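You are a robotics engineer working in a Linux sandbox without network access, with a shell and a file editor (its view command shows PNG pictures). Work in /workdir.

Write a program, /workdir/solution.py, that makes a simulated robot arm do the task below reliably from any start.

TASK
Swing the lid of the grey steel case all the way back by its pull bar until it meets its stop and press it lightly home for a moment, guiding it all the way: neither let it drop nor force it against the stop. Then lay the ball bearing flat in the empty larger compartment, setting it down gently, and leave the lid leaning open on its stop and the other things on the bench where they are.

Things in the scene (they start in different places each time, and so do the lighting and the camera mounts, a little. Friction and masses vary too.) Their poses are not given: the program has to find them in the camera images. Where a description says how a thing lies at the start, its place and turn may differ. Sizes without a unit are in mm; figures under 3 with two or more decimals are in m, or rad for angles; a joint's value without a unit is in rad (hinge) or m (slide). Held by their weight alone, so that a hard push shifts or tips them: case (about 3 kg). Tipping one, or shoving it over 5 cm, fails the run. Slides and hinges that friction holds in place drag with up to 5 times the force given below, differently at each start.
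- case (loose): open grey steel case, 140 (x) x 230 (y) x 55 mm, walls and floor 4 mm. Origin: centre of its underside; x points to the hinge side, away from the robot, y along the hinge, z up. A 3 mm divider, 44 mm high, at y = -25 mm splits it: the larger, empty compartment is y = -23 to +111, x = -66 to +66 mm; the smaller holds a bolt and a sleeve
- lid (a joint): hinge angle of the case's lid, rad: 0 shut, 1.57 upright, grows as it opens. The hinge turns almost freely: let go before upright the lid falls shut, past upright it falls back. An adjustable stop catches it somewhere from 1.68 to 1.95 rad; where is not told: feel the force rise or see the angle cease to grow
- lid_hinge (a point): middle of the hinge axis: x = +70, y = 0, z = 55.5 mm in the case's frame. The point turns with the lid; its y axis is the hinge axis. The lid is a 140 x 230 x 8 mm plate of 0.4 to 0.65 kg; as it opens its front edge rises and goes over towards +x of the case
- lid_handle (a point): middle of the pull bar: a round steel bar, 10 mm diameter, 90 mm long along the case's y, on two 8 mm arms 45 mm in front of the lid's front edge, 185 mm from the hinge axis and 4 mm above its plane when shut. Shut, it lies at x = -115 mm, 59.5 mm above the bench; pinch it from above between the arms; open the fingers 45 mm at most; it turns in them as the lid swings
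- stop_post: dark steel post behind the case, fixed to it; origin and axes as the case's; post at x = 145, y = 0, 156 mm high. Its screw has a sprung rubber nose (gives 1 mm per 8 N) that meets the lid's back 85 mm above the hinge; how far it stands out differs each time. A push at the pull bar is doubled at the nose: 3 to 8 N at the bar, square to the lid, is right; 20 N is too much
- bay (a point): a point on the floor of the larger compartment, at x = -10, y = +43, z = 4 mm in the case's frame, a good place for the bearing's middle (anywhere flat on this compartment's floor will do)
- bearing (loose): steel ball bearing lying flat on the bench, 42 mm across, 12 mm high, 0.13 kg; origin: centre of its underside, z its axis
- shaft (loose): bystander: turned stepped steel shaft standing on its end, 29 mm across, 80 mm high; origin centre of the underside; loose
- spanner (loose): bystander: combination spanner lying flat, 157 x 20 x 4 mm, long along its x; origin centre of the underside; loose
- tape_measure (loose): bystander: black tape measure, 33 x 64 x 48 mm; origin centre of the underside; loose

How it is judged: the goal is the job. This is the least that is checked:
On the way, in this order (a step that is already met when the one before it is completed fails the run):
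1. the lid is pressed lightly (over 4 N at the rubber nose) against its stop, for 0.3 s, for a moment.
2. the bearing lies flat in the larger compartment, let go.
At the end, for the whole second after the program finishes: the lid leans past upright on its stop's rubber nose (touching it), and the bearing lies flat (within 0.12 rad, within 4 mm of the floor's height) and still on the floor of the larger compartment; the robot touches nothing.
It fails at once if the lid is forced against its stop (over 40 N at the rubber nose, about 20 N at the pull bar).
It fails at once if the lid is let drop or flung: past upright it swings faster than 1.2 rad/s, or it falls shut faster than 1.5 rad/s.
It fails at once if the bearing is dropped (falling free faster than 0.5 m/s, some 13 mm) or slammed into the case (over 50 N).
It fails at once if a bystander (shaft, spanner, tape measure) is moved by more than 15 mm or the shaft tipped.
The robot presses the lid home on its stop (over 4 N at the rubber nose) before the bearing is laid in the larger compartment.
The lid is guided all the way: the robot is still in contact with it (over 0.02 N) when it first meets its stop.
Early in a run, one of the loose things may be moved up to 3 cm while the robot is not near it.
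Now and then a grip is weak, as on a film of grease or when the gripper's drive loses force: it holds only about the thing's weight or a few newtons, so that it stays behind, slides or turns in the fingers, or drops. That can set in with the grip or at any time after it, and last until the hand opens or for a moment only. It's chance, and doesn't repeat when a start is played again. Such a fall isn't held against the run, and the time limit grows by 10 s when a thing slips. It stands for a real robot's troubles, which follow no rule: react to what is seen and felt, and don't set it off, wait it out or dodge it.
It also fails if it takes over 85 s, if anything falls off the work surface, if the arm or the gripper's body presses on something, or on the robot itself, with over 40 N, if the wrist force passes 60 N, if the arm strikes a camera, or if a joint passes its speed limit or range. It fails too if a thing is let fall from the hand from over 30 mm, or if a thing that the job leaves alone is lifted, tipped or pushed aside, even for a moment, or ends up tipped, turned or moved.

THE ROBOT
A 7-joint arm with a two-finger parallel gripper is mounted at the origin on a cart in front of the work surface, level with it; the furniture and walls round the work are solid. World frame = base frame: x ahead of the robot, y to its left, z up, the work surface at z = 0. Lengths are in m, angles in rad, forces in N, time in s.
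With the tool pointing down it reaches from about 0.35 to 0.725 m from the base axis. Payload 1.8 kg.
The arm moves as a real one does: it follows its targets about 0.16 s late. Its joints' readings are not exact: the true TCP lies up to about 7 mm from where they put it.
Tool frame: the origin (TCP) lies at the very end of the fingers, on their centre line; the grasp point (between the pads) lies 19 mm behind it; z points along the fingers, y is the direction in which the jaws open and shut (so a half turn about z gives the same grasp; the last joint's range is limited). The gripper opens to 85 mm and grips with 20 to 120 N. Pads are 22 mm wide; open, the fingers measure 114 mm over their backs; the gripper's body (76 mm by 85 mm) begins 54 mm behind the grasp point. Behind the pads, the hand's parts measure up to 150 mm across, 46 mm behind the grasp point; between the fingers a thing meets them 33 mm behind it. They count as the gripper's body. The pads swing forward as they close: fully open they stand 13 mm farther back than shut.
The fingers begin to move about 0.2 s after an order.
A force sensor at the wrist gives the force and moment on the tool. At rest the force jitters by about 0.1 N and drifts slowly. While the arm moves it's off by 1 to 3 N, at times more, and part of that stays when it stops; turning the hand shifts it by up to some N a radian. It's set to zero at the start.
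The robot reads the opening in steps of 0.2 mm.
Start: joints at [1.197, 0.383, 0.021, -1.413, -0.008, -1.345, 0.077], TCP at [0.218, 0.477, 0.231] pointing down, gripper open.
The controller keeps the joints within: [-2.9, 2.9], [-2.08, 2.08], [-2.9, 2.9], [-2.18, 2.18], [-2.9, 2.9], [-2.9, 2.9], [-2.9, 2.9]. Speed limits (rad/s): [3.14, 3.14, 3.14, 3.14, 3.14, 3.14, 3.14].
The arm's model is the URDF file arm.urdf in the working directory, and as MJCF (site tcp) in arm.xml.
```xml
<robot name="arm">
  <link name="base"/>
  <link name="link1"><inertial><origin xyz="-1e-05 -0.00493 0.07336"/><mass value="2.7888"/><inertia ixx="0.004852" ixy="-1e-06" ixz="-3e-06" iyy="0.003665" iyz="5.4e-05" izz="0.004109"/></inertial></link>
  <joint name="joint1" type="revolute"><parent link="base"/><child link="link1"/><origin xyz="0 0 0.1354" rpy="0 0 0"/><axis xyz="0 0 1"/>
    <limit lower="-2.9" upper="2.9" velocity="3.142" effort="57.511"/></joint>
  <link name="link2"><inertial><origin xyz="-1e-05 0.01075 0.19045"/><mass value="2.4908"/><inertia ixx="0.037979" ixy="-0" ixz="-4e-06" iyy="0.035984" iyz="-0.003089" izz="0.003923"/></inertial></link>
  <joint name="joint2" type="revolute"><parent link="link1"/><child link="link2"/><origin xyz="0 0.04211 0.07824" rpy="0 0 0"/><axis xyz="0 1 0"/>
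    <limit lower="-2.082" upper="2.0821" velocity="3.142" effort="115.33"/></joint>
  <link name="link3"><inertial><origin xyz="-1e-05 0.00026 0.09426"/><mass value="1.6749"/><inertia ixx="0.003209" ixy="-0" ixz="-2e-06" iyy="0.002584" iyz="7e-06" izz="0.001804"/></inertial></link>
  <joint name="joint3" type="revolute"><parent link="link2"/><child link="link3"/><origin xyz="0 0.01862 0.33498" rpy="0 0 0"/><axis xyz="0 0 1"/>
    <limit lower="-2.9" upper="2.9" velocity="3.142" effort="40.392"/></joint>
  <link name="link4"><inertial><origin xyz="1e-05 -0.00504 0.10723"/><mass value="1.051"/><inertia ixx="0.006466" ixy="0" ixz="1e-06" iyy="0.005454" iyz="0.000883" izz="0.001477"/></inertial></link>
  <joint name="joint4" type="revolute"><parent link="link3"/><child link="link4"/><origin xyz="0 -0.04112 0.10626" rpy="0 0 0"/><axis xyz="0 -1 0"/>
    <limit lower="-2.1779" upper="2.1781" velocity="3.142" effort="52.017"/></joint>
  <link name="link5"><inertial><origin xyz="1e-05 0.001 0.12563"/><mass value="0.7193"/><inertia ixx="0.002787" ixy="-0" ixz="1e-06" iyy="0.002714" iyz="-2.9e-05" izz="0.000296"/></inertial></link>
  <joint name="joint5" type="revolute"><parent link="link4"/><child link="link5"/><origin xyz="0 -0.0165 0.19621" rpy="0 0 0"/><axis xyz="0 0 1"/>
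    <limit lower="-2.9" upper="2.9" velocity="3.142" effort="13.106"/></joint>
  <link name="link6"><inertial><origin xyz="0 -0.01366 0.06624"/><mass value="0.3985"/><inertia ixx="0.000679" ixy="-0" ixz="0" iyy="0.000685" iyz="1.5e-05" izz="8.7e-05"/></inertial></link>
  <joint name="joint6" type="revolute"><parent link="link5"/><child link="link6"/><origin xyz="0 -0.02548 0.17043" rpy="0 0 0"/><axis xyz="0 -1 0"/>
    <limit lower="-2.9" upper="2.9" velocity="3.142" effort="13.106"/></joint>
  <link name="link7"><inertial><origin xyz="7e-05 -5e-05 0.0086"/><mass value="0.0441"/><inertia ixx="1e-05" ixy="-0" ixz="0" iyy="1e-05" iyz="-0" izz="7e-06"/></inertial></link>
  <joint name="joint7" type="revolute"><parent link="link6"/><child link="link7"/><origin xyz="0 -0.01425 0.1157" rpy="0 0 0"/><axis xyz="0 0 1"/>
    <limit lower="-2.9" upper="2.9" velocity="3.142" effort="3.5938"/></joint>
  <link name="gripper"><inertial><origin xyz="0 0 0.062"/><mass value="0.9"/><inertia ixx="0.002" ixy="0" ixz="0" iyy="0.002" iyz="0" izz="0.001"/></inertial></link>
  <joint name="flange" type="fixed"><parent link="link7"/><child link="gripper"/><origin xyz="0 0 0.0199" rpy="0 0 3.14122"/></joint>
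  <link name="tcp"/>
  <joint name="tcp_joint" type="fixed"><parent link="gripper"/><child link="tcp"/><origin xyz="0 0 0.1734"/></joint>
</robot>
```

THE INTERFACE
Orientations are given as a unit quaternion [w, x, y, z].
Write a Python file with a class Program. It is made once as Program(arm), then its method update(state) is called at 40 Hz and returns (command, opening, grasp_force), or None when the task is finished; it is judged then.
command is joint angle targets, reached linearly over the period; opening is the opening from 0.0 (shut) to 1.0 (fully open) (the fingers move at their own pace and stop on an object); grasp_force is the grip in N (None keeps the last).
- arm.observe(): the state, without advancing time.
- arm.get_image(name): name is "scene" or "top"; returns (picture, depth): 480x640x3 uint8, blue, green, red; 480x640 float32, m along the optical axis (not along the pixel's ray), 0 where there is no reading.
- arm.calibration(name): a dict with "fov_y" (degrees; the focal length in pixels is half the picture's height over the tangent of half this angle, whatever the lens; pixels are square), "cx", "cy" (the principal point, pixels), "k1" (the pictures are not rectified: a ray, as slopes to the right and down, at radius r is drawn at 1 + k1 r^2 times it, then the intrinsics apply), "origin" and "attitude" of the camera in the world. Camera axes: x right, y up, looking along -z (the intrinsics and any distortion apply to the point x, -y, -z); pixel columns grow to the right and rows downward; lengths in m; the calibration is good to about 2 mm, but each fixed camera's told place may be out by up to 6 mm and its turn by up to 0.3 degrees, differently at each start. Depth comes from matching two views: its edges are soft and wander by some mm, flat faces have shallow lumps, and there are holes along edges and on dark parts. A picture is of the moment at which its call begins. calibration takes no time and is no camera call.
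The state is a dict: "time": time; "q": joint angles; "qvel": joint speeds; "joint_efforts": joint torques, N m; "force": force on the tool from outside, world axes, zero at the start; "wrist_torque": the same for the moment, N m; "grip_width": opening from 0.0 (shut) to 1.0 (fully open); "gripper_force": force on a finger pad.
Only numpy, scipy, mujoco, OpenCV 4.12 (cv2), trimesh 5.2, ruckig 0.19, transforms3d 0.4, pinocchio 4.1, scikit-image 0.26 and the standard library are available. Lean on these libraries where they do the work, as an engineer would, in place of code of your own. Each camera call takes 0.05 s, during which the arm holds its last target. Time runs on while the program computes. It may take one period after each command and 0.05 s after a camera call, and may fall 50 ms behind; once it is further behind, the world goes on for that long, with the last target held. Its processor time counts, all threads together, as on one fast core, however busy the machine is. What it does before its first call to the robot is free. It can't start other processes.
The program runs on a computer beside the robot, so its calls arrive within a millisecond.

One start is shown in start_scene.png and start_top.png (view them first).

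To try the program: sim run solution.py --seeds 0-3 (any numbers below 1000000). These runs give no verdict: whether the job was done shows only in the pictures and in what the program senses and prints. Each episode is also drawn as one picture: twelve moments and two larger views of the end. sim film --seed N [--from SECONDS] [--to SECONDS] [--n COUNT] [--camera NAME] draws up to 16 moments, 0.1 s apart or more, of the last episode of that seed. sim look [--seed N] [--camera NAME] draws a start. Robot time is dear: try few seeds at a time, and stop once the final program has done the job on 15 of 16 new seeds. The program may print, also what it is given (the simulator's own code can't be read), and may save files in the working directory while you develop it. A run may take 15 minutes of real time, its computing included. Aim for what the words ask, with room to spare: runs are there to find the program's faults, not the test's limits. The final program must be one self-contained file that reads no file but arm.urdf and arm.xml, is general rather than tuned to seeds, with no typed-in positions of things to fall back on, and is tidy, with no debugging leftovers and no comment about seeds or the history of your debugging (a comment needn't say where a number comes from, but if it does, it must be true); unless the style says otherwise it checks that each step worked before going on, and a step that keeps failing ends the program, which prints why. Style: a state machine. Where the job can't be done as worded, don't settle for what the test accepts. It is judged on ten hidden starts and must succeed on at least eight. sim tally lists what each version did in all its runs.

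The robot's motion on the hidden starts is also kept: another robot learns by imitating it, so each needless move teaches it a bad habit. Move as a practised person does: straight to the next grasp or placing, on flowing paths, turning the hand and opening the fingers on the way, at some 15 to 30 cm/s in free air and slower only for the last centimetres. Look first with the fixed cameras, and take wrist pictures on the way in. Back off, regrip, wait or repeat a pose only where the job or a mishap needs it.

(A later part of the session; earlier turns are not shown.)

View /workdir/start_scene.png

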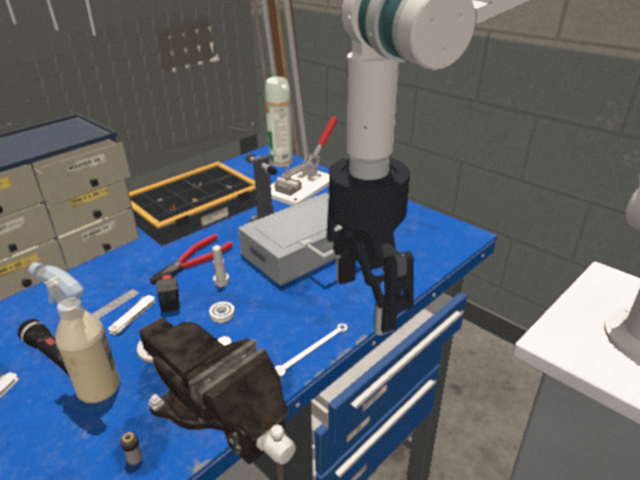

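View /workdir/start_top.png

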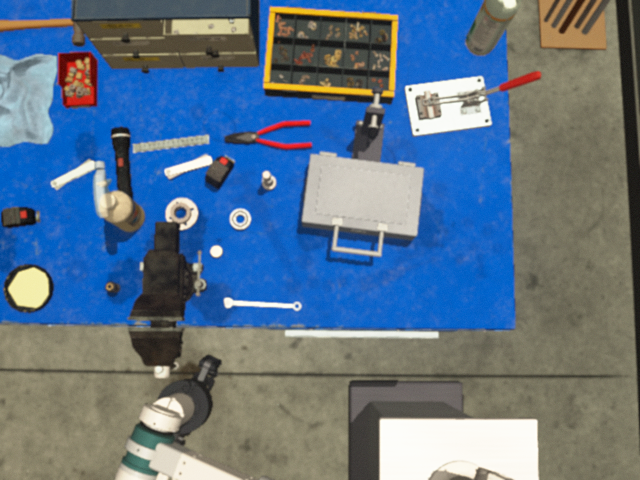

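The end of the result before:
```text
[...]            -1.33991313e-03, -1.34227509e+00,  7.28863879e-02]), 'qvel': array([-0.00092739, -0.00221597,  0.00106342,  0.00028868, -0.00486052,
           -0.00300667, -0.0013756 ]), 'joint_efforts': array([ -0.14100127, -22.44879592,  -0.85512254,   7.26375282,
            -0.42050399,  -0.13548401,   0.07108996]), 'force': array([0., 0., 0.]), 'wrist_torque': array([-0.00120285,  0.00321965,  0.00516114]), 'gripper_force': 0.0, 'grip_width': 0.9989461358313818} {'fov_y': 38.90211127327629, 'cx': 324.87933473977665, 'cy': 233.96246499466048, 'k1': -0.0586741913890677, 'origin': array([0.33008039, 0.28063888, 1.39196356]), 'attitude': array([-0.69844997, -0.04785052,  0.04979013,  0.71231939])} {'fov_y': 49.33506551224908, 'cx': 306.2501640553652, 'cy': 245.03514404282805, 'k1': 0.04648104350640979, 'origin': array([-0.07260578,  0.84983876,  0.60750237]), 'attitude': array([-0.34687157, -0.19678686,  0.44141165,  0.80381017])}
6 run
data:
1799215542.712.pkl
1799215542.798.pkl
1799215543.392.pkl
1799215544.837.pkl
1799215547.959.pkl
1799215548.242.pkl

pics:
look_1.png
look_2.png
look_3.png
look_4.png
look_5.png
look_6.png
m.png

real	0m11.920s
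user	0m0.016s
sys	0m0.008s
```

```bash
cd /workdir; cat > lib0.py <<'E'
import numpy as np, cv2, pickle, glob
from scipy.spatial.transform import Rotation as Rot
def cam(c):
    f=240/np.tan(np.radians(c['fov_y'])/2)
    K=np.array([[f,0,c['cx']],[0,f,c['cy']],[0,0,1]]); D=np.array([c['k1'],0,0,0])
    R=Rot.from_quat(c['attitude'],scalar_first=True).as_matrix()@np.diag([1,-1,-1])
    return K,D,R,np.array(c['origin'])
def cloud(c,d):
    K,D,R,o=cam(c)
    uv=np.mgrid[:480,:640][::-1].reshape(2,-1).T.astype(float)
    r=cv2.undistortPoints(uv[:,None],K,D)[:,0]
    r=np.c_[r,np.ones(len(r))]@R.T
    return (o+r*d.reshape(-1,1)).reshape(480,640,3)
E
python -c "
from lib0 import *
fs=sorted(glob.glob('data/*'))
d=pickle.load(open(fs[0],'rb'))
rows=[]
for n,(y0,x0) in (('top',(80,160)),('scene',(130,130))):
    P=cloud(d[n+'_cal'],d[n][0][1]); z=P[...,2]
    v=cv2.applyColorMap(np.clip((z+.01)/.09*255,0,255).astype('u1'),cv2.COLORMAP_TURBO); v[d[n][0][1]==0]=0
    rows.append(np.hstack([cv2.resize(a[y0:y0+250,x0:x0+290],None,fx=3,fy=3,interpolation=cv2.INTER_CUBIC if i==0 else 0) for i,a in enumerate((d[n][0][0],v))]))
    a,b=d[n][0][1],d[n][1][1]; m=(a>0)&(b>0); print(np.median(abs(a-b)[m]), np.std(d[n][0][0].astype(float)-d[n][1][0]))
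cv2.imwrite('pics/m.png',np.vstack(rows))
"
```

View /workdir/pics/m.png

```text
0.0045918226 2.7607669044292327
0.0028115213 2.920921870209037
```

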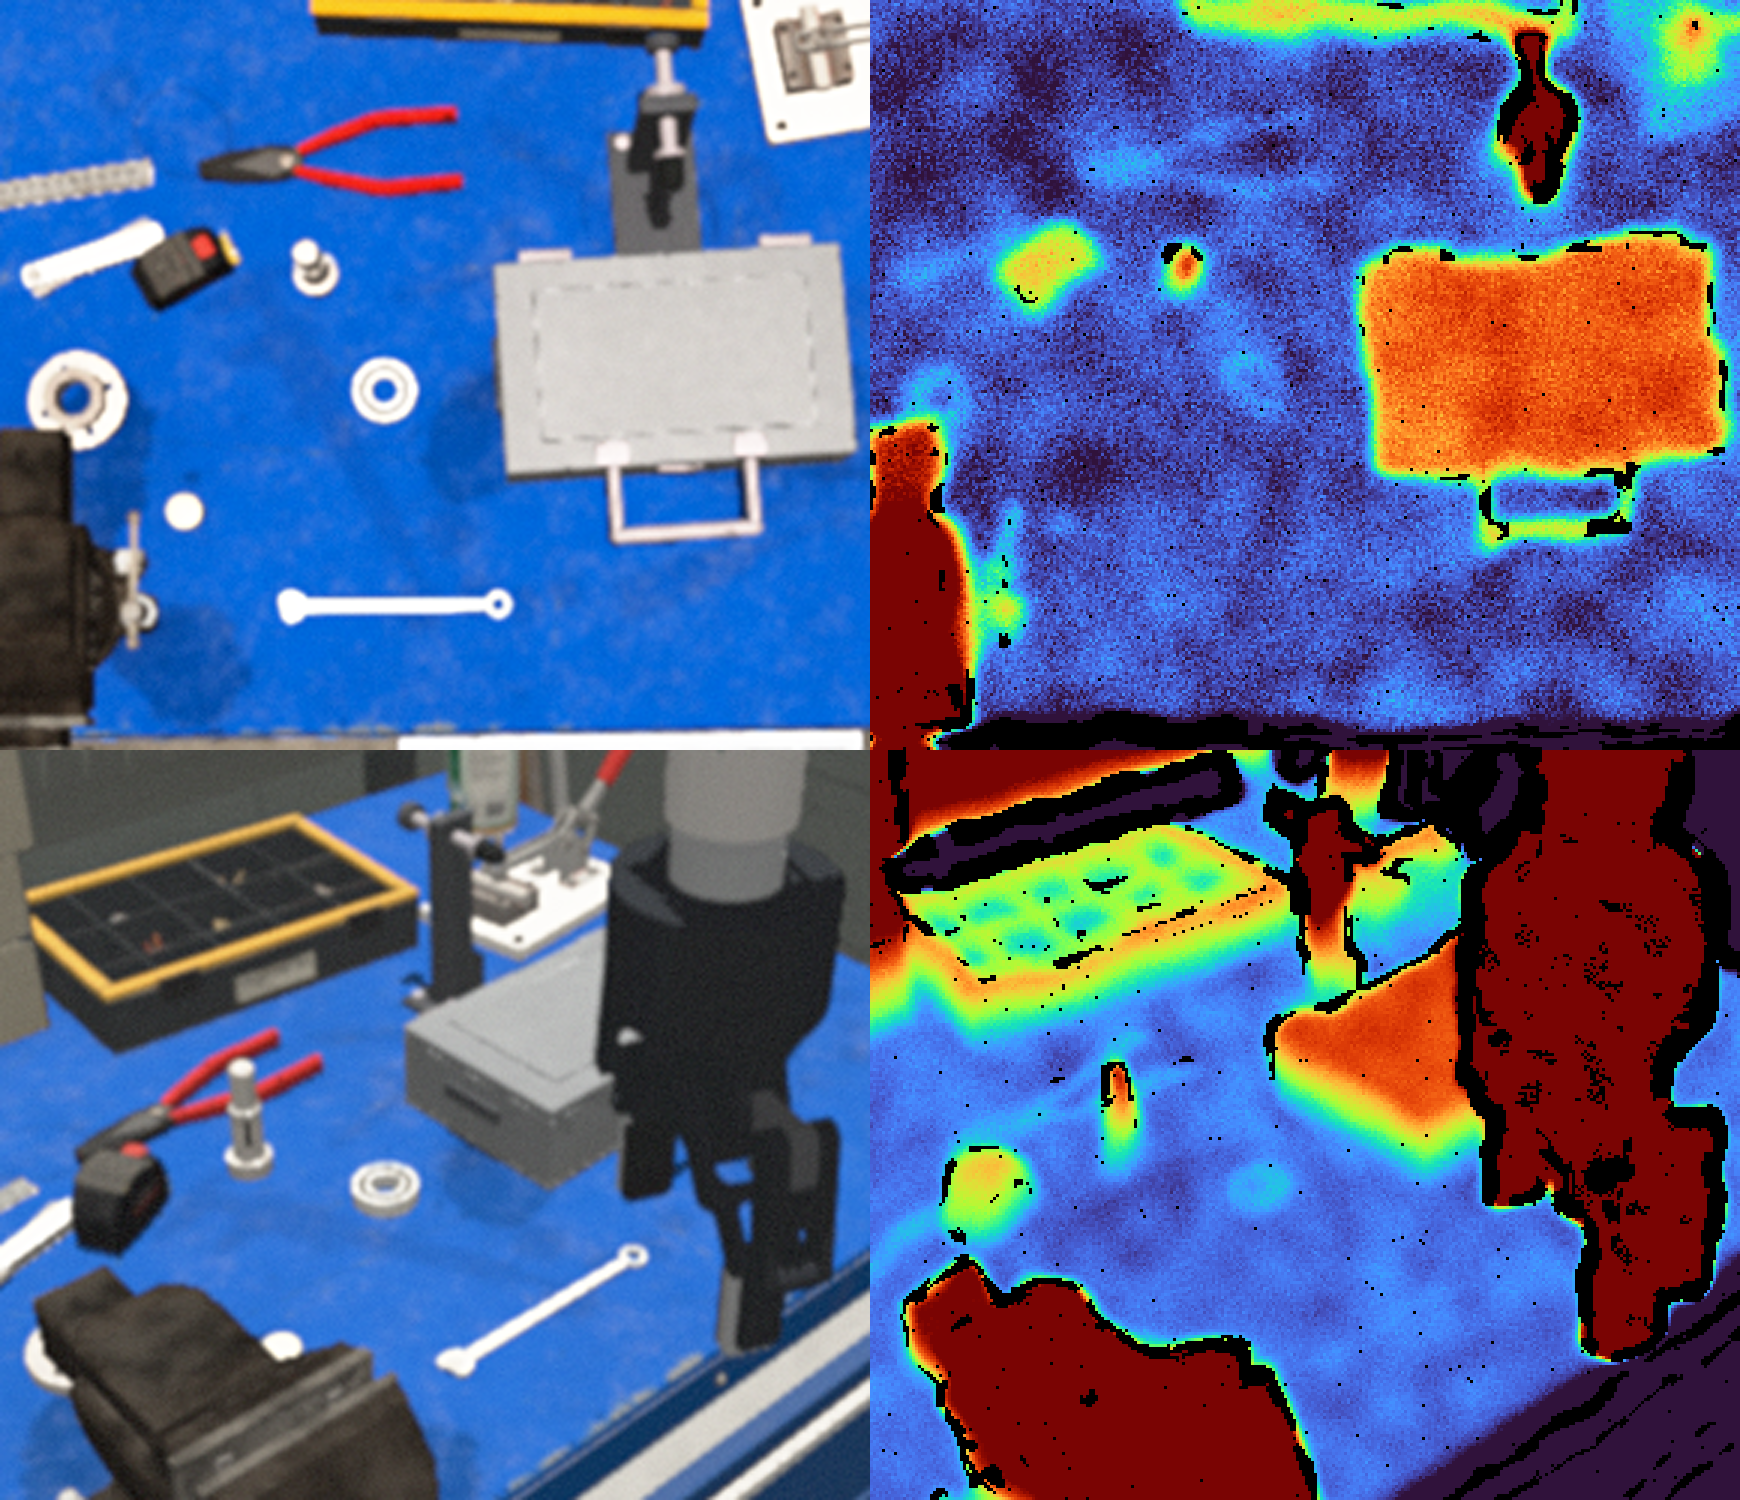

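```bash
cd /workdir; cat > t1.py <<'E'
from lib0 import *
import mujoco
fs=sorted(glob.glob('data/*'))
def ortho(c,img,z,x0,x1,y0,y1,res):
    K,D,R,o=cam(c)
    X,Y=np.meshgrid(np.arange(x0,x1,res),np.arange(y0,y1,res),indexing='ij')
    p=(np.dstack([X,Y,X*0+z])-o)@R; s=p[...,:2]/p[...,2:]
    s=s*(1+D[0]*(s**2).sum(-1,keepdims=True))*K[0,0]+K[:2,2]
    return cv2.remap(img,s.astype('f4'),None,cv2.INTER_CUBIC)
tiles=[]
for f in fs:
    d=pickle.load(open(f,'rb')); row=[]
    for n in ('top','scene'):
        for k in range(2):
            img,dep=d[n][k]; P=cloud(d[n+'_cal'],dep)
            b=img.astype(int); m=(b[...,0]-b[...,2]>90)&(dep>0)&(abs(P[...,2])<.025)
            m=cv2.erode(m.astype('u1'),np.ones((11,11)))>0
            p=P[m]; c=np.linalg.lstsq(np.c_[p[:,0]-.5,p[:,1]-.3,np.ones(len(p))],p[:,2],rcond=None)[0]
            print(n,len(p),np.degrees(c[:2]).round(2),(c[2]*1e3).round(1),end=' | ')
        o=ortho(d[n+'_cal'],img,.012,.42,.68,.28,.56,.001)
        r=np.hypot(*np.mgrid[-28:29,-28:29]); T=((r>9)&(r<21)).astype('f4')
        s=cv2.matchTemplate(o[...,2].astype('f4'),T,cv2.TM_CCOEFF_NORMED); _,v,_,l=cv2.minMaxLoc(s)
        print(round(v,2),420+28+l[1],280+28+l[0])
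        row.append(o[::-1,::-1])
    tiles.append(np.vstack(row))
cv2.imwrite('pics/m.png',np.hstack(tiles))
m=mujoco.MjModel.from_xml_path('arm.xml');dd=mujoco.MjData(m);dd.qpos[:]=d['st']['q'];mujoco.mj_kinematics(m,dd);print(dd.site_xpos,dd.site_xmat.reshape(3,3))
E
python t1.py
```

View /workdir/pics/m.png

```text
top 42732 [-0.15 -0.2 ] -2.2 | top 42410 [-0.16 -0.28] -1.9 | 0.83 563 354
scene 21397 [ 0.01 -0.21] 2.6 | scene 20656 [ 0.06 -0.16] 2.6 | 0.77 565 360
top 42133 [-0.15  0.14] -2.5 | top 40765 [-0.27  0.16] -2.4 | 0.86 518 363
scene 21768 [0.04 0.14] -5.0 | scene 19286 [-0.05  0.2 ] -5.4 | 0.72 520 361
top 43034 [-0.09 -0.02] 5.0 | top 43810 [-0.06  0.02] 4.8 | 0.84 538 309
scene 20348 [-0.01  0.38] -1.2 | scene 19555 [-0.1   0.31] -0.7 | 0.72 527 308
top 41000 [-0.06  0.11] 5.5 | top 42619 [-0.03  0.16] 5.2 | 0.84 541 420
scene 19682 [0.11 0.29] -11.0 | scene 20447 [0.1  0.28] -11.0 | 0.69 527 428
top 38735 [-0.12 -0.02] -13.0 | top 41175 [-0.05 -0.05] -13.1 | 0.87 538 445
scene 19980 [-0.18  0.02] 3.5 | scene 20265 [-0.27  0.05] 3.5 | 0.78 542 445
top 42198 [-0.02  0.11] 0.2 | top 42222 [-0.16  0.09] 0.4 | 0.87 596 319
scene 22268 [-0.14 -0.02] 1.0 | scene 20250 [-0.09  0.02] 1.0 | 0.76 602 321
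[[0.21411595 0.47869651 0.22950173]] [[ 0.40940264  0.91231661 -0.00823904]
 [ 0.91235205 -0.40940292  0.00172999]
 [-0.00179478 -0.00822516 -0.99996456]]
```

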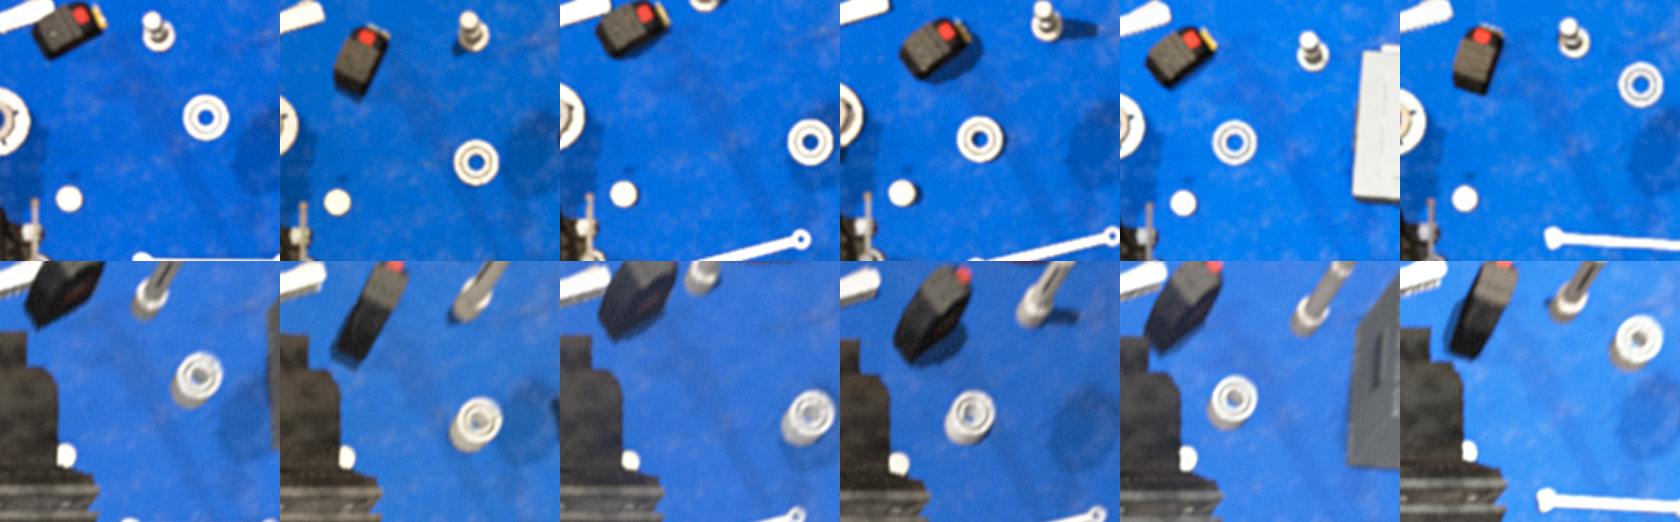

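```bash
cd /workdir; cat > solution.py <<'E'
"""Open the steel case against its stop, then lay the ball bearing in it.

The job is a state machine (see Program). Each state is a generator that yields
once per control period and returns the next state.

A hand pose is the vector (x, y, z, yaw, tilt): the grasp point between the pads,
the heading of the jaw axis, and the lean of the fingers towards that heading.
"""
from collections import Counter, deque
from dataclasses import dataclass
from enum import Enum, auto

import cv2
import mujoco
import numpy as np
import ruckig
from scipy import ndimage, optimize
from scipy.spatial.transform import Rotation

DT = 0.025
X, Y, Z, YAW, TILT = range(5)

# Hand
MAX_OPENING = 0.085
TIP = 0.019                    # grasp point to the end of the shut fingers
ARM_LAG = 0.16

# Case, in its own frame
LID_HALF = np.array([0.070, 0.115])
LID_TOP = 0.0635
HINGE_X, HINGE_Z = 0.070, 0.0555
BAR_X, BAR_Z, BAR_HALF, BAR_DIAMETER = -0.115, 0.0595, 0.045, 0.010
BAR_RADIUS = float(np.hypot(HINGE_X - BAR_X, BAR_Z - HINGE_Z))
BAR_PHASE = float(np.arctan2(BAR_Z - HINGE_Z, HINGE_X - BAR_X))
STOP_RANGE = (1.68, 1.95)
WALL_TOP, FLOOR_Z = 0.055, 0.004
BAY_LOW, BAY_HIGH = np.array([-0.066, -0.023]), np.array([0.066, 0.111])
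BAY_SPOT = np.array([-0.006, 0.044])

# Bearing
BEARING_RADIUS, BEARING_HEIGHT = 0.021, 0.012

# Motion and touch
FREE_SPEED = 0.28
BAR_OPENING, BAR_GRIP = 0.040, 30.0
BEARING_OPENING, BEARING_GRIP = 0.070, 50.0
SWING_TILT = 0.25              # lean gained over the swing; keeps the elbow bent
PRESS_FORCE = 5.5              # at the bar
MAX_TRIES = 4


def heading(yaw):
    return np.array([np.cos(yaw), np.sin(yaw)])


def turn(yaw):
    c, s = heading(yaw)
    return np.array([[c, -s], [s, c]])


def step(xyz=(0.0, 0.0, 0.0)):
    """A pure translation as a change of hand pose."""
    return np.r_[xyz, 0.0, 0.0]


def pad_setback(opening):
    """How far the pads stand behind their shut position (four-bar linkage)."""
    return 0.013 * (opening / MAX_OPENING) ** 2.6


@dataclass
class Case:
    xy: np.ndarray
    yaw: float

    def to_world(self, local):
        return self.xy + np.asarray(local) @ turn(self.yaw).T

    def to_local(self, world):
        return (np.asarray(world) - self.xy) @ turn(self.yaw)


# ---------------------------------------------------------------- perception

class Camera:
    """A fixed camera and its latest picture."""

    STRIDE = 2

    def __init__(self, arm, name):
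        self.arm, self.name = arm, name
        cal = arm.calibration(name)
        self.focal = 240 / np.tan(np.radians(cal["fov_y"]) / 2)
        self.centre = np.array([cal["cx"], cal["cy"]])
        self.k1 = cal["k1"]
        self.origin = np.asarray(cal["origin"], float)
        self.axes = Rotation.from_quat(cal["attitude"], scalar_first=True).as_matrix() * [1, -1, -1]
        pixels = np.mgrid[0:480:self.STRIDE, 0:640:self.STRIDE][::-1].transpose(1, 2, 0).astype(float)
        matrix = np.array([[self.focal, 0, cal["cx"]], [0, self.focal, cal["cy"]], [0, 0, 1]])
        slopes = cv2.undistortPoints(pixels.reshape(-1, 1, 2), matrix, np.array([self.k1, 0, 0, 0]))
        self.rays = np.dstack([slopes.reshape(pixels.shape), np.ones(pixels.shape[:2])]) @ self.axes.T

    def shoot(self):
        self.picture, self.depth = self.arm.get_image(self.name)
        self.red = self.picture[..., 2].astype(np.float32)     # steel is bright in it, the bench dark

    def project(self, xy, z):
        local = (xy - self.origin[:2]) @ self.axes[:2] + (z - self.origin[2]) * self.axes[2]
        slopes = local[..., :2] / local[..., 2:]
        slopes *= 1 + self.k1 * (slopes ** 2).sum(-1, keepdims=True)
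        return (slopes * self.focal + self.centre).astype(np.float32)

    def sample(self, xy, z):
        """Red level seen at a 2-D array of points on the level plane at height z."""
        return cv2.remap(self.red, self.project(xy, z), None, cv2.INTER_LINEAR,
                         borderMode=cv2.BORDER_REPLICATE)

    def cloud(self):
        """World points with heights taken from the bench, and which are bench-coloured."""
        depth = cv2.medianBlur(self.depth, 5)[::self.STRIDE, ::self.STRIDE]
        colour = self.picture[::self.STRIDE, ::self.STRIDE].astype(np.float32)
        blue = colour[..., 0] > 1.8 * colour[..., 2] + 15
        bench = blue & (depth > 0)
        scale = np.median(-self.origin[2] / self.rays[bench, 2] / depth[bench])
        points = self.origin + self.rays * (depth * scale)[..., None]
        points[depth == 0] = np.nan
        return points, blue


def grid(half_x, half_y, pitch):
    xs, ys = (np.arange(-round(h / pitch), round(h / pitch) + 1) * pitch for h in (half_x, half_y))
    return np.dstack(np.meshgrid(xs, ys, indexing="ij"))


def spot_case(camera):
    """Rough pose of the shut case: the lid-sized rectangle at lid height."""
    points, blue = camera.cloud()
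    mask = (np.abs(points[..., 2] - LID_TOP) < 0.02) & ~blue
    mask = ndimage.binary_opening(ndimage.binary_closing(mask), np.ones((5, 5)))
    labels, count = ndimage.label(mask)
    best, least = None, 0.06
    for label in range(1, count + 1):
        xy = points[labels == label][:, :2]
        xy = xy[np.isfinite(xy).all(1)].astype(np.float32)
        if len(xy) < 200:
            continue
        centre, sides, degrees = cv2.minAreaRect(xy)
        misfit = np.abs(np.sort(sides) - 2 * LID_HALF).sum()
        if misfit < least:
            yaw = np.radians(degrees) + (np.pi / 2 if sides[0] > sides[1] else 0)
            best, least = Case(np.array(centre), (yaw + np.pi / 2) % np.pi - np.pi / 2), misfit
    return best


def lid_outline():
    """Points on the edges of the shut lid and its bar, and their outward normals."""
    points, normals = [], []
    for side in (-1, 1):
        for y in np.linspace(-0.105, 0.105, 36):
            points.append((side * LID_HALF[0], y))
            normals.append((side, 0))
        for x in np.linspace(-0.062, 0.062, 30):
            points.append((x, side * LID_HALF[1]))
            normals.append((0, side))
        for y in np.linspace(-0.035, 0.035, 14):
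            points.append((BAR_X + side * BAR_DIAMETER / 2, y))
            normals.append((side, 0))
    return np.array(points), np.array(normals, float)


def fit_case(camera, guess, outline=lid_outline()):
    """Fit the shut lid's outline to the picture near a guess; None if it is not there."""
    points, normals = outline

    def contrast(poses, reach):
        """Fall in brightness across each outline point, for rows of (x, y, yaw)."""
        c, s = np.cos(poses[:, 2:]), np.sin(poses[:, 2:])
        inner, outer = (
            camera.sample(np.dstack([poses[:, :1] + c * p[:, 0] - s * p[:, 1],
                                     poses[:, 1:2] + s * p[:, 0] + c * p[:, 1]]), LID_TOP - 0.002)
            for p in (points - reach * normals, points + reach * normals))
        return inner - outer

    pitch, search = 0.003, 0.042
    frame = grid(search - BAR_X + 0.01, search + LID_HALF[1] + 0.01, pitch)
    margin = round(search / pitch)
    template = np.zeros(np.array(frame.shape[:2]) - 2 * margin, np.float32)
    for sign in (1, -1):
        cells = np.round((points - sign * 0.004 * normals) / pitch).astype(int) + np.array(template.shape) // 2
        np.add.at(template, tuple(cells.T), sign)
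    found = []
    for yaw in guess.yaw + np.linspace(-0.16, 0.16, 9):
        turned = Case(guess.xy, yaw)
        score = cv2.matchTemplate(camera.sample(turned.to_world(frame), LID_TOP), template, cv2.TM_CCORR)
        _, peak, _, (col, row) = cv2.minMaxLoc(score)
        found.append((peak, *turned.to_world((np.array([row, col]) - margin) * pitch), yaw))
    pose = np.array(max(found)[1:])
    pose = optimize.minimize(
        lambda p: -contrast(p[None], 0.002).mean(), pose, method="Nelder-Mead",
        options=dict(initial_simplex=pose + np.vstack([np.zeros(3), np.diag([0.002, 0.002, 0.02])]),
                     xatol=3e-4, fatol=0.3, maxfev=70)).x
    seen = contrast(pose[None], 0.004)[0] > 40
    sides_seen = sum(seen[(normals == n).all(1)].mean() > 0.3 for n in np.unique(normals, axis=0))
    return Case(pose[:2], pose[2]) if seen.mean() > 0.45 and sides_seen >= 3 else None


def find_bearing(camera, centre, reach, base=0.0, least_match=0.6):
    """Centre of the best bearing-sized bright ring within reach of a point, or None."""
    pitch, half = 0.0015, 0.030
    radius = np.linalg.norm(grid(half, half, pitch), axis=-1)
    ring = cv2.GaussianBlur(((radius > 0.008) & (radius < BEARING_RADIUS)).astype(np.float32), None, 1)
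    frame = centre + grid(reach + half, reach + half, pitch)
    score = cv2.matchTemplate(camera.sample(frame, base + BEARING_HEIGHT), ring, cv2.TM_CCOEFF_NORMED)
    _, peak, _, (col, row) = cv2.minMaxLoc(score)
    print('ring', camera.name, round(peak, 2)) #DEV
    if peak < least_match:
        return None
    cell = ndimage.center_of_mass(np.maximum(score - (peak - 0.05), 0)
                                  * (np.hypot(*(np.indices(score.shape).T - (row, col)).T) < 4))
    return frame[0, 0] + half + np.array(cell) * pitch


def hand_clearance(obstacles, yaw):
    """Least gap between the open hand, standing at the origin, and obstacle points."""
    along, across = np.abs(obstacles[:, :2] @ turn(yaw)).T
    height = obstacles[:, 2] + 0.01
    half_along = BEARING_OPENING / 2 + np.interp(height, [0.02, 0.06], [0.012, 0.034])
    half_across = np.interp(height, [0.03, 0.06, 0.075], [0.012, 0.020, 0.040])
    gaps = np.c_[along - half_along, across - half_across]
    return (np.linalg.norm(np.maximum(gaps, 0), axis=1) + np.minimum(gaps.max(1), 0)).min(initial=1.0)


# -------------------------------------------------------------------- motion

class Kinematics:
    POINTING_DOWN = np.array([[0, 1, 0], [1, 0, 0], [0, 0, -1.0]])

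    def __init__(self):
        self.model = mujoco.MjModel.from_xml_path("arm.xml")
        self.model.site("tcp").pos[2] -= TIP
        self.data = mujoco.MjData(self.model)
        self.limits = self.model.jnt_range.T * 0.98

    def frame(self, q):
        self.data.qpos[:] = q
        mujoco.mj_kinematics(self.model, self.data)
        return self.data.site_xpos[0].copy(), self.data.site_xmat[0].reshape(3, 3).copy()

    def pose(self, q):
        position, axes = self.frame(q)
        yaw = np.arctan2(axes[1, 1], axes[0, 1])
        return np.r_[position, yaw, np.arcsin(axes[:2, 2] @ heading(yaw))]

    def solve(self, pose, q):
        """Damped least squares from q, easing the upper arm's roll towards zero."""
        wanted = Rotation.from_euler("ZY", [pose[YAW], -pose[TILT]]).as_matrix() @ self.POINTING_DOWN
        q = q.copy()
        q[2] *= 0.98
        jacobian = np.zeros((6, 7))
        for _ in range(3):
            position, axes = self.frame(q)
            error = np.r_[pose[:3] - position, Rotation.from_matrix(wanted @ axes.T).as_rotvec()]
            mujoco.mj_comPos(self.model, self.data)
            mujoco.mj_jacSite(self.model, self.data, jacobian[:3], jacobian[3:], 0)
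            q += jacobian.T @ np.linalg.solve(jacobian @ jacobian.T + 1e-4 * np.eye(6), error)
        return np.clip(q, *self.limits)


def profile(length, speed, acceleration, end_speed=0.0):
    """Distance covered at each period of a jerk-limited move from rest."""
    request, trajectory = ruckig.InputParameter(1), ruckig.Trajectory(1)
    request.target_position, request.target_velocity = [length], [end_speed]
    request.max_velocity, request.max_acceleration = [speed], [acceleration]
    request.max_jerk = [6 * acceleration]
    ruckig.Ruckig(1).calculate(request, trajectory)
    times = np.r_[np.arange(0, trajectory.duration, DT), trajectory.duration]
    return np.array([trajectory.at_time(t)[0][0] for t in times])


class Mover:
    """The commanded hand pose, a sum of straight strokes. Overlapping strokes round their corner."""

    def __init__(self, pose):
        self.pose = pose
        self.strokes = []

    @property
    def goal(self):
        return self.pose + sum(sum(stroke) for stroke in self.strokes)

    @property
    def time_left(self):
        return DT * max(map(len, self.strokes), default=0)

    def go(self, goal, speed=FREE_SPEED):
        change = goal - self.goal
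        length = max(np.linalg.norm(change[:3]), 0.2 * np.abs(change[3:]).max())
        if length > 1e-5:
            self.strokes.append(deque(np.outer(np.diff(profile(length, speed, 0.9)) / length, change)))

    def halt(self):
        self.strokes = []

    def advance(self):
        self.pose = self.pose + sum(stroke.popleft() for stroke in self.strokes)
        self.strokes = [stroke for stroke in self.strokes if stroke]


def give(force, deadband, gain):
    """Distance to yield in one period to a force beyond a deadband (gain in m/s per N)."""
    return DT * gain * np.clip(force - np.clip(force, -deadband, deadband), -25, 25)


# ------------------------------------------------------------- state machine

class State(Enum):
    SURVEY = auto()
    REACH_BAR = auto()
    PINCH_BAR = auto()
    SWING_LID = auto()
    PRESS_HOME = auto()
    RELEASE_BAR = auto()
    REACH_BEARING = auto()
    GRASP_BEARING = auto()
    CARRY_BEARING = auto()
    SET_DOWN = auto()
    WITHDRAW = auto()
    VERIFY = auto()
    RECOVER_BAR = auto()
    RECOVER_BEARING = auto()
    DONE = auto()


class GiveUp(Exception):
    """The job cannot go on; the message says why."""


class Program:
    def __init__(self, arm):
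        self.kinematics = Kinematics()
        self.top, self.scene = Camera(arm, "top"), Camera(arm, "scene")
        self.q = np.array(arm.observe()["q"])
        self.mover = Mover(self.kinematics.pose(self.q))
        self.opening, self.grip = MAX_OPENING, BAR_GRIP
        self.forces = deque(maxlen=8)
        self.case = self.bearing = None        # as the top camera sees them
        self.offset = np.zeros(2)              # from the top camera's frame to the arm's
        self.bench_z = None                    # bench height in the arm's frame, once touched
        self.tries = Counter()
        self.state = State.SURVEY
        self.machine = self.run()

    def update(self, state):
        self.time = state["time"]
        self.hand = self.kinematics.pose(state["q"])
        self.width = state["grip_width"] * MAX_OPENING
        self.forces.append(np.array(state["force"]))
        try:
            next(self.machine)
        except StopIteration:
            return None
        except GiveUp as reason:
            print(f"Stopped in {self.state.name} at {self.time:.1f} s: {reason}")
            return None
        self.mover.advance()
        self.q = self.kinematics.solve(self.mover.pose, self.q)
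        return self.q, self.opening / MAX_OPENING, self.grip

    def run(self):
        handlers = {
            State.SURVEY: self.survey,
            State.REACH_BAR: self.reach_bar,
            State.PINCH_BAR: self.pinch_bar,
            State.SWING_LID: self.swing_lid,
            State.PRESS_HOME: self.press_home,
            State.RELEASE_BAR: self.release_bar,
            State.REACH_BEARING: self.reach_bearing,
            State.GRASP_BEARING: self.grasp_bearing,
            State.CARRY_BEARING: self.carry_bearing,
            State.SET_DOWN: self.set_down,
            State.WITHDRAW: self.withdraw,
            State.VERIFY: self.verify,
            State.RECOVER_BAR: self.recover_bar,
            State.RECOVER_BEARING: self.recover_bearing,
        }
        while self.state is not State.DONE:
            self.state = yield from handlers[self.state]()
        print(f"Done at {self.time:.1f} s")

    # Helpers

    def retry(self, state, reason):
        """Note a mishap and name the state that deals with it, unless it keeps happening."""
        self.tries[state] += 1
        if self.tries[state] >= MAX_TRIES:
            raise GiveUp(f"{reason} (try {self.tries[state]})")
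        print(f"{self.time:.1f} s, {self.state.name}: {reason}")
        return state

    def force(self, samples=2):
        return np.mean(list(self.forces)[-samples:], axis=0)

    def wait(self, seconds):
        for _ in range(round(seconds / DT)):
            yield

    def travel(self, lead=0.0, unless=lambda: False):
        """Run until the strokes have `lead` seconds left; False if `unless` cut in first."""
        while self.mover.time_left > lead:
            if unless():
                return False
            yield
        return True

    def touch_down(self, lowest, speed, threshold, unless=lambda: False):
        """Finish the strokes under way, creeping on down until the hand feels support.

        Returns the height at which it did, or None.
        """
        rest = self.force(8)[Z]
        while self.mover.pose[Z] > lowest and not unless():
            push = self.force(1)[Z] - rest
            if push > threshold:
                self.mover.halt()
                return self.hand[Z]
            rest += 0.05 * push
            self.mover.pose[Z] -= speed * DT
            yield
        self.mover.halt()
        return None

    def above(self, xy, z, yaw):
        """Hand pose, fingers down, at a place seen by the top camera."""
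        return np.r_[xy + self.offset, z, yaw, 0.0]

    def above_bar(self, z):
        return self.above(self.case.to_world([BAR_X, 0]), z, self.case.yaw)

    def bar_lost(self):
        return self.width < 0.5 * BAR_DIAMETER

    def bearing_lost(self):
        return self.width < 1.5 * BEARING_RADIUS

    def lid_axes(self, angle):
        """Unit vectors from the hinge to the bar, and along the bar's way as the lid opens."""
        c, s = heading(angle + BAR_PHASE)
        back = heading(self.case.yaw)
        return np.r_[-c * back, s], np.r_[s * back, c]

    def hand_angle(self):
        """The lid's angle, going by where the hand is."""
        arm = self.hand[:3] - self.hinge
        return np.arctan2(arm[Z], -arm[:2] @ heading(self.case.yaw)) - BAR_PHASE

    def guide_lid(self, angle):
        """Command the hand to a lid angle, shifting the arc to relieve force along the lid."""
        radial, _ = self.lid_axes(self.hand_angle())
        self.hinge += radial * give((self.force() - self.rest) @ radial, 3.0, 0.0008)
        self.angle = angle
        tilt = SWING_TILT * np.sin(min(max(angle, 0), np.pi / 2)) ** 2
        self.mover.pose = np.r_[self.hinge + BAR_RADIUS * self.lid_axes(angle)[0], self.case.yaw, tilt]

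    def lid_push(self, samples=2):
        """Force of the hand on the bar in the opening direction, sensor error included."""
        return -self.force(samples) @ self.lid_axes(self.hand_angle())[1]

    def bay_yaw(self, near):
        """The compartment's diagonal nearest a heading: the hand has most room along it."""
        diagonal = self.case.yaw + np.pi / 4
        return diagonal + np.pi / 2 * np.round((near - diagonal) / (np.pi / 2))

    def grasp_yaw(self):
        """Jaw heading at the bearing that clears its neighbours and needs little turning."""
        points, blue = self.top.cloud()
        points = points[~blue] - np.r_[self.bearing, 0]
        distance = np.linalg.norm(points[:, :2], axis=1)
        obstacles = points[(distance > BEARING_RADIUS + 0.007) & (distance < 0.13) & (points[:, 2] < 0.22)]
        now = self.mover.goal[YAW]

        def cost(yaw):
            turning = abs(yaw - now) + 1.5 * abs(yaw - self.bay_yaw(yaw))
            return 0.004 * turning - min(hand_clearance(obstacles, yaw), 0.025)

        yaw = min(self.case.yaw + np.radians(np.arange(-90, 91, 15)), key=cost)
        print('yaw', np.degrees(yaw - self.case.yaw), hand_clearance(obstacles, yaw)) #DEV
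        return yaw

    # States

    def survey(self):
        """Find the case and the bearing; split the two cameras' disagreement."""
        self.top.shoot()
        self.scene.shoot()
        guess = spot_case(self.top)
        self.case = guess and fit_case(self.top, guess)
        self.bearing = self.case and find_bearing(self.top, self.case.xy, 0.36, least_match=0.75)
        yield
        if self.bearing is None:
            return self.retry(State.SURVEY, "cannot see the " + ("bearing" if self.case else "shut case"))
        from_side = find_bearing(self.scene, self.bearing, 0.024)
        if from_side is not None:
            self.offset = (from_side - self.bearing) / 2
        print(self.case, self.bearing, self.offset) #DEV
        return State.REACH_BAR

    def reach_bar(self):
        """Come in over the bar, check on the way that the case is still there, and straddle it."""
        self.opening, self.grip = BAR_OPENING, BAR_GRIP
        hover = BAR_Z + TIP + 0.025
        self.mover.go(self.above_bar(hover))
        yield from self.travel(lead=0.35)
        self.top.shoot()
        case = fit_case(self.top, self.case)
        print(case) #DEV
        if case is None:
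            return self.retry(State.RECOVER_BAR, "cannot see the shut lid")
        moved = np.linalg.norm(case.to_world([BAR_X, 0]) - self.case.to_world([BAR_X, 0])) > 0.003
        if moved:
            self.case = case
            self.mover.go(self.above_bar(hover))
        yield from self.travel(lead=0.15)
        rest = self.force(8)
        self.mover.go(self.above_bar(BAR_Z), speed=0.07)
        if not (yield from self.travel(unless=lambda: self.force(1)[Z] - rest[Z] > 8)):
            return self.retry(State.RECOVER_BAR, "a finger struck the case")
        return State.PINCH_BAR

    def pinch_bar(self):
        """Close on the bar, letting it centre the hand. That places the hinge in the arm's frame."""
        yield from self.wait(0.15)
        self.rest = self.force(3)
        jaw = np.r_[heading(self.case.yaw), 0]
        held = 0
        for _ in range(round(3 / DT)):
            side = (self.force() - self.rest) @ jaw
            self.mover.pose += step(jaw * give(side, 1.5, 0.0015))
            if abs(side) < 4:
                self.opening = max(self.opening - 0.04 * DT, 0.0)
            held = held + 1 if self.width < BAR_DIAMETER + 0.002 and abs(side) < 4 else 0
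            if held >= 6:
                break
            yield
        self.opening = 0.0
        if abs(self.width - BAR_DIAMETER) > 0.004:
            return self.retry(State.RECOVER_BAR, "the bar is not between the pads")
        print('centred', (self.mover.pose[:2] - self.above_bar(0)[:2]) @ jaw[:2]) #DEV
        self.offset += self.mover.pose[:2] - self.above_bar(0)[:2]
        self.hinge = self.mover.pose[:3] - BAR_RADIUS * self.lid_axes(0)[0]
        return State.SWING_LID

    def swing_lid(self):
        """Carry the bar round the hinge, slowing to a creep short of the earliest stop."""
        for angle in profile(STOP_RANGE[0] - 0.07, 0.9, 2.0, end_speed=0.1):
            self.guide_lid(angle)
            yield
            if self.bar_lost():
                return self.retry(State.RECOVER_BAR, "the bar slipped from the fingers")
            if np.linalg.norm(self.force() - self.rest) > 25:
                return self.retry(State.RECOVER_BAR, "the lid binds")
        return State.PRESS_HOME

    def press_home(self):
        """Creep on until the force rises, hold a light press, then ease it off."""
        pushes = deque(maxlen=16)
        while len(pushes) < 12 or pushes[-1] - np.median(list(pushes)[:8]) < 2.5:
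            self.guide_lid(self.angle + 0.1 * DT)
            yield
            pushes.append(self.lid_push())
            if self.bar_lost():
                return self.retry(State.RECOVER_BAR, "the bar slipped from the fingers")
            if self.angle > STOP_RANGE[1] + 0.15:
                raise GiveUp("felt no stop")
        free = np.median(list(pushes)[:8])
        print('stop', self.hand_angle(), free) #DEV
        pressed = 0.0
        for _ in range(round(3 / DT)):
            push = self.lid_push() - free
            self.guide_lid(self.angle + give(PRESS_FORCE - push, 0.5, 0.001) / BAR_RADIUS)
            pressed = pressed + DT if push > PRESS_FORCE - 1.5 else 0.0
            if pressed >= 0.6:
                return State.RELEASE_BAR
            yield
        raise GiveUp("could not hold a light press on the stop")

    def release_bar(self):
        """Let the rubber nose unload slowly, open, and draw the fingers off the bar."""
        self.top.shoot()
        seen = find_bearing(self.top, self.bearing, 0.05, least_match=0.75)
        if seen is not None:
            self.bearing = seen
        for angle in self.angle - profile(0.018, 0.06, 0.5):
            self.guide_lid(angle)
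            yield
        self.opening = BAR_OPENING
        for _ in range(round(1.5 / DT)):
            if self.width > 0.6 * BAR_OPENING:
                break
            yield
        else:
            raise GiveUp("the fingers do not open")
        tilt = self.mover.pose[TILT]
        self.mover.go(self.mover.goal + step(0.05 * np.r_[-np.sin(tilt) * heading(self.case.yaw), np.cos(tilt)]))
        yield from self.travel(lead=0.15)
        return State.REACH_BEARING

    def reach_bearing(self):
        """Cross to the bearing, over the open lid's edge, and feel for the bench beside it."""
        yaw = self.grasp_yaw()
        start = self.mover.goal
        self.mover.go(self.above(self.bearing, start[Z], yaw))
        yield from self.wait(0.3)
        self.opening = BEARING_OPENING
        yield from self.travel(lead=0.55)
        tip = TIP - pad_setback(BEARING_OPENING)
        self.mover.go(self.above(self.bearing, tip + 0.012, yaw))
        yield from self.travel(lead=0.1)
        yield from self.wait(0.2)
        height = yield from self.touch_down(tip - 0.012, 0.012, 3.0)
        if height is None or height > tip + 0.009:
            return self.retry(State.RECOVER_BEARING, "the fingers did not come down beside the bearing")
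        self.bench_z = height - tip
        print('bench', self.bench_z) #DEV
        return State.GRASP_BEARING

    def grasp_bearing(self):
        """Close, rising as the pads swing forward so that they stay just off the bench."""
        self.grasp_z = self.bench_z + TIP - pad_setback(2 * BEARING_RADIUS) + 0.0015
        pose = self.mover.goal
        pose[Z] = self.grasp_z
        self.mover.go(pose)
        self.opening, self.grip = 0.0, BEARING_GRIP
        widths = deque([np.inf], maxlen=5)
        yield from self.wait(0.35)
        while np.ptp(widths) > 0.0005 if len(widths) == 5 else True:
            widths.append(self.width)
            yield
        if abs(self.width - 2 * BEARING_RADIUS) > 0.005:
            return self.retry(State.RECOVER_BEARING, "the bearing is not between the pads")
        return State.CARRY_BEARING

    def carry_bearing(self):
        """Lift over the case's wall and come down to just above the compartment's floor."""
        spot, yaw = self.case.to_world(BAY_SPOT), self.bay_yaw(self.mover.goal[YAW])
        height = self.grasp_z + WALL_TOP + 0.025
        legs = ((self.mover.goal + step([0, 0, height - self.grasp_z]), 0.25),
                (self.above(spot, height, yaw), 0.2),
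                (self.above(spot, self.grasp_z + FLOOR_Z + 0.006, yaw), 0.0))
        for goal, lead in legs:
            self.mover.go(goal, speed=0.22)
            if not (yield from self.travel(lead, unless=self.bearing_lost)):
                return self.retry(State.RECOVER_BEARING, "the bearing slipped from the fingers")
        return State.SET_DOWN

    def set_down(self):
        """Lower the bearing until the floor carries it."""
        yield from self.wait(0.1)
        floor = self.grasp_z + FLOOR_Z
        height = yield from self.touch_down(floor - 0.012, 0.008, 2.5, unless=self.bearing_lost)
        if self.bearing_lost():
            return self.retry(State.RECOVER_BEARING, "the bearing slipped from the fingers")
        if height is None:
            raise GiveUp("felt no floor under the bearing")
        print('floor', height - floor) #DEV
        self.mover.pose[Z] = height
        return State.WITHDRAW

    def withdraw(self):
        """Let go and rise out of the case, towards the robot and out of the top camera's way."""
        self.opening = 2 * BEARING_RADIUS + 0.012
        yield from self.wait(0.4)
        self.mover.go(self.mover.goal + step([0, 0, 0.11]))
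        yield from self.travel(lead=0.3)
        self.mover.go(self.mover.goal + step(np.r_[turn(self.case.yaw) @ [-0.12, -0.06], 0]))
        yield from self.travel()
        yield from self.wait(ARM_LAG)
        return State.VERIFY

    def verify(self):
        self.top.shoot()
        self.scene.shoot()
        print(find_bearing(self.top, self.case.to_world(BAY_SPOT), 0.05, FLOOR_Z), self.case.to_world(BAY_SPOT)) #DEV
        yield
        return State.DONE

    def recover_bar(self):
        raise GiveUp("todo")
        yield

    def recover_bearing(self):
        raise GiveUp("todo")
        yield
E
cat > t2.py <<'E'
import pickle,glob,time,numpy as np
import solution as S
class A:
    def __init__(s,d): s.d=d; s.k=0
    def calibration(s,n): return s.d[n+'_cal']
    def get_image(s,n): return s.d[n][s.k]
for f in sorted(glob.glob('data/*')):
    a=A(pickle.load(open(f,'rb'))); c=S.Camera(a,'top'); sc=S.Camera(a,'scene')
    for a.k in range(2):
        c.shoot(); sc.shoot(); t=time.process_time(); g=S.spot_case(c); t1=time.process_time(); k=S.fit_case(c,g); t2=time.process_time()
        b=S.find_bearing(c,k.xy,.36); t3=time.process_time(); b2=S.find_bearing(sc,b,.024)
        print(g,k,b,b2-b,np.diff([t,t1,t2,t3]).round(3))
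E
python t2.py
cat > dev.py <<'E'
import sys, pickle, time, os, numpy as np
sys.path.insert(0,'/workdir')
import solution as S
class Spy:
    def __init__(s,arm): s.arm=arm; s.imgs=[]; s.t=0
    def observe(s): return s.arm.observe()
    def calibration(s,n): return s.arm.calibration(n)
    def get_image(s,n):
        r=s.arm.get_image(n); s.imgs.append((s.t,n,r)); return r
class Program(S.Program):
    def __init__(s,arm):
        s.spy=Spy(arm); super().__init__(s.spy); s.log=[]
    def update(s,st):
        s.spy.t=st['time']; old=s.state
        r=super().update(st)
        s.log.append(dict(st,state=s.state.name,cmd=s.mover.pose.copy(),hand=s.hand.copy(),qc=s.q.copy(),opening=s.opening,hinge=np.array(getattr(s,'hinge',np.zeros(3)))))
        if r is None:
            os.makedirs('logs',exist_ok=True)
            n=f'logs/{s.case.xy[0]*1e3:.0f}_{s.case.xy[1]*1e3:.0f}.pkl' if s.case else 'logs/none.pkl'
            pickle.dump(dict(log=s.log,imgs=s.spy.imgs,cal={k:s.spy.calibration(k) for k in('top','scene')},case=s.case and (s.case.xy,s.case.yaw)),open(n,'wb'))
            L=s.log; print(n,' '.join(f"{b['state']}@{b['time']:.1f}" for a,b in zip(L,L[1:]) if a['state']!=b['state']))
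        return r
E
python -c "import matplotlib; print(matplotlib.__version__)"
```

```text
ring top 0.91
ring scene 0.84
Case(xy=array([0.57746327, 0.15865554]), yaw=np.float64(0.0680633400855366)) Case(xy=array([0.57503629, 0.1593534 ]), yaw=np.float64(0.04903070373549413)) [0.56293032 0.35352533] [0.00182946 0.00711392] [0.01  0.022 0.046]
ring top 0.91
ring scene 0.84
Case(xy=array([0.57597679, 0.15996623]), yaw=np.float64(0.06005655459059178)) Case(xy=array([0.57489012, 0.15930378]), yaw=np.float64(0.04943675842550839)) [0.56288015 0.35353964] [0.00188074 0.00710346] [0.008 0.019 0.039]
ring top 0.92
ring scene 0.8
Case(xy=array([0.52407718, 0.14266042]), yaw=np.float64(0.23320955454882175)) Case(xy=array([0.52004424, 0.14189368]), yaw=np.float64(0.26947919823771654)) [0.51803484 0.36312536] [ 0.00158311 -0.00164264] [0.008 0.019 0.026]
ring top 0.92
ring scene 0.8
Case(xy=array([0.52293479, 0.14348193]), yaw=np.float64(0.2711266601087181)) Case(xy=array([0.52010186, 0.14186574]), yaw=np.float64(0.2703721073485105)) [0.51799531 0.36314351] [ 0.00163353 -0.00166027] [0.007 0.019 0.03 ]
ring top 0.92
ring scene 0.8
Case(xy=array([0.51489025, 0.10586374]), yaw=np.float64(-0.3172469343268176)) Case(xy=array([0.51425406, 0.10629146]), yaw=np.float64(-0.29145028114535154)) [0.53831155 0.30899594] [-0.01152235 -0.00017729] [0.008 0.019 0.029]
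ring top 0.92
ring scene 0.8
Case(xy=array([0.51624632, 0.1054519 ]), yaw=np.float64(-0.2999651493810749)) Case(xy=array([0.51425834, 0.10635095]), yaw=np.float64(-0.29151120100283034)) [0.53830912 0.30899482] [-0.01151337 -0.00017377] [0.008 0.02  0.025]
ring top 0.91
ring scene 0.78
Case(xy=array([0.52965313, 0.07038458]), yaw=np.float64(-0.24077799205071848)) Case(xy=array([0.52560036, 0.07369758]), yaw=np.float64(-0.24453597172740227)) [0.54115444 0.41979885] [-0.01496072  0.00939546] [0.007 0.018 0.025]
ring top 0.91
ring scene 0.78
Case(xy=array([0.52991521, 0.07406171]), yaw=np.float64(-0.22173798815330592)) Case(xy=array([0.52563583, 0.07372367]), yaw=np.float64(-0.24403806011603618)) [0.54113678 0.41979163] [-0.01493358  0.0093962 ] [0.008 0.018 0.023]
ring top 0.94
ring scene 0.85
Case(xy=array([0.54094994, 0.20495763]), yaw=np.float64(-0.11593805489550935)) Case(xy=array([0.54182693, 0.20607509]), yaw=np.float64(-0.0744253533238898)) [0.53783381 0.44469174] [0.00394245 0.00090595] [0.008 0.019 0.024]
ring top 0.94
ring scene 0.85
Case(xy=array([0.54288721, 0.20612699]), yaw=np.float64(-0.08264428021177483)) Case(xy=array([0.54172183, 0.20607914]), yaw=np.float64(-0.07466602453997712)) [0.53779847 0.44468641] [0.00397208 0.00092152] [0.007 0.018 0.023]
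ring top 0.93
ring scene 0.84
Case(xy=array([0.56667542, 0.13382697]), yaw=np.float64(-0.14073408201496473)) Case(xy=array([0.565269 , 0.1351236]), yaw=np.float64(-0.13241857493040998)) [0.59563599 0.31852442] [0.0064106  0.00207817] [0.008 0.019 0.03 ]
ring top 0.93
ring scene 0.84
Case(xy=array([0.56736577, 0.13393714]), yaw=np.float64(-0.11520555243768271)) Case(xy=array([0.56535234, 0.13508172]), yaw=np.float64(-0.13111546385189046)) [0.59562639 0.31854363] [0.0064213  0.00205761] [0.007 0.018 0.028]
Traceback (most recent call last):
  File "<string>", line 1, in <module>
    import matplotlib; print(matplotlib.__version__)
    ^^^^^^^^^^^^^^^^^
ModuleNotFoundError: No module named 'matplotlib'
```

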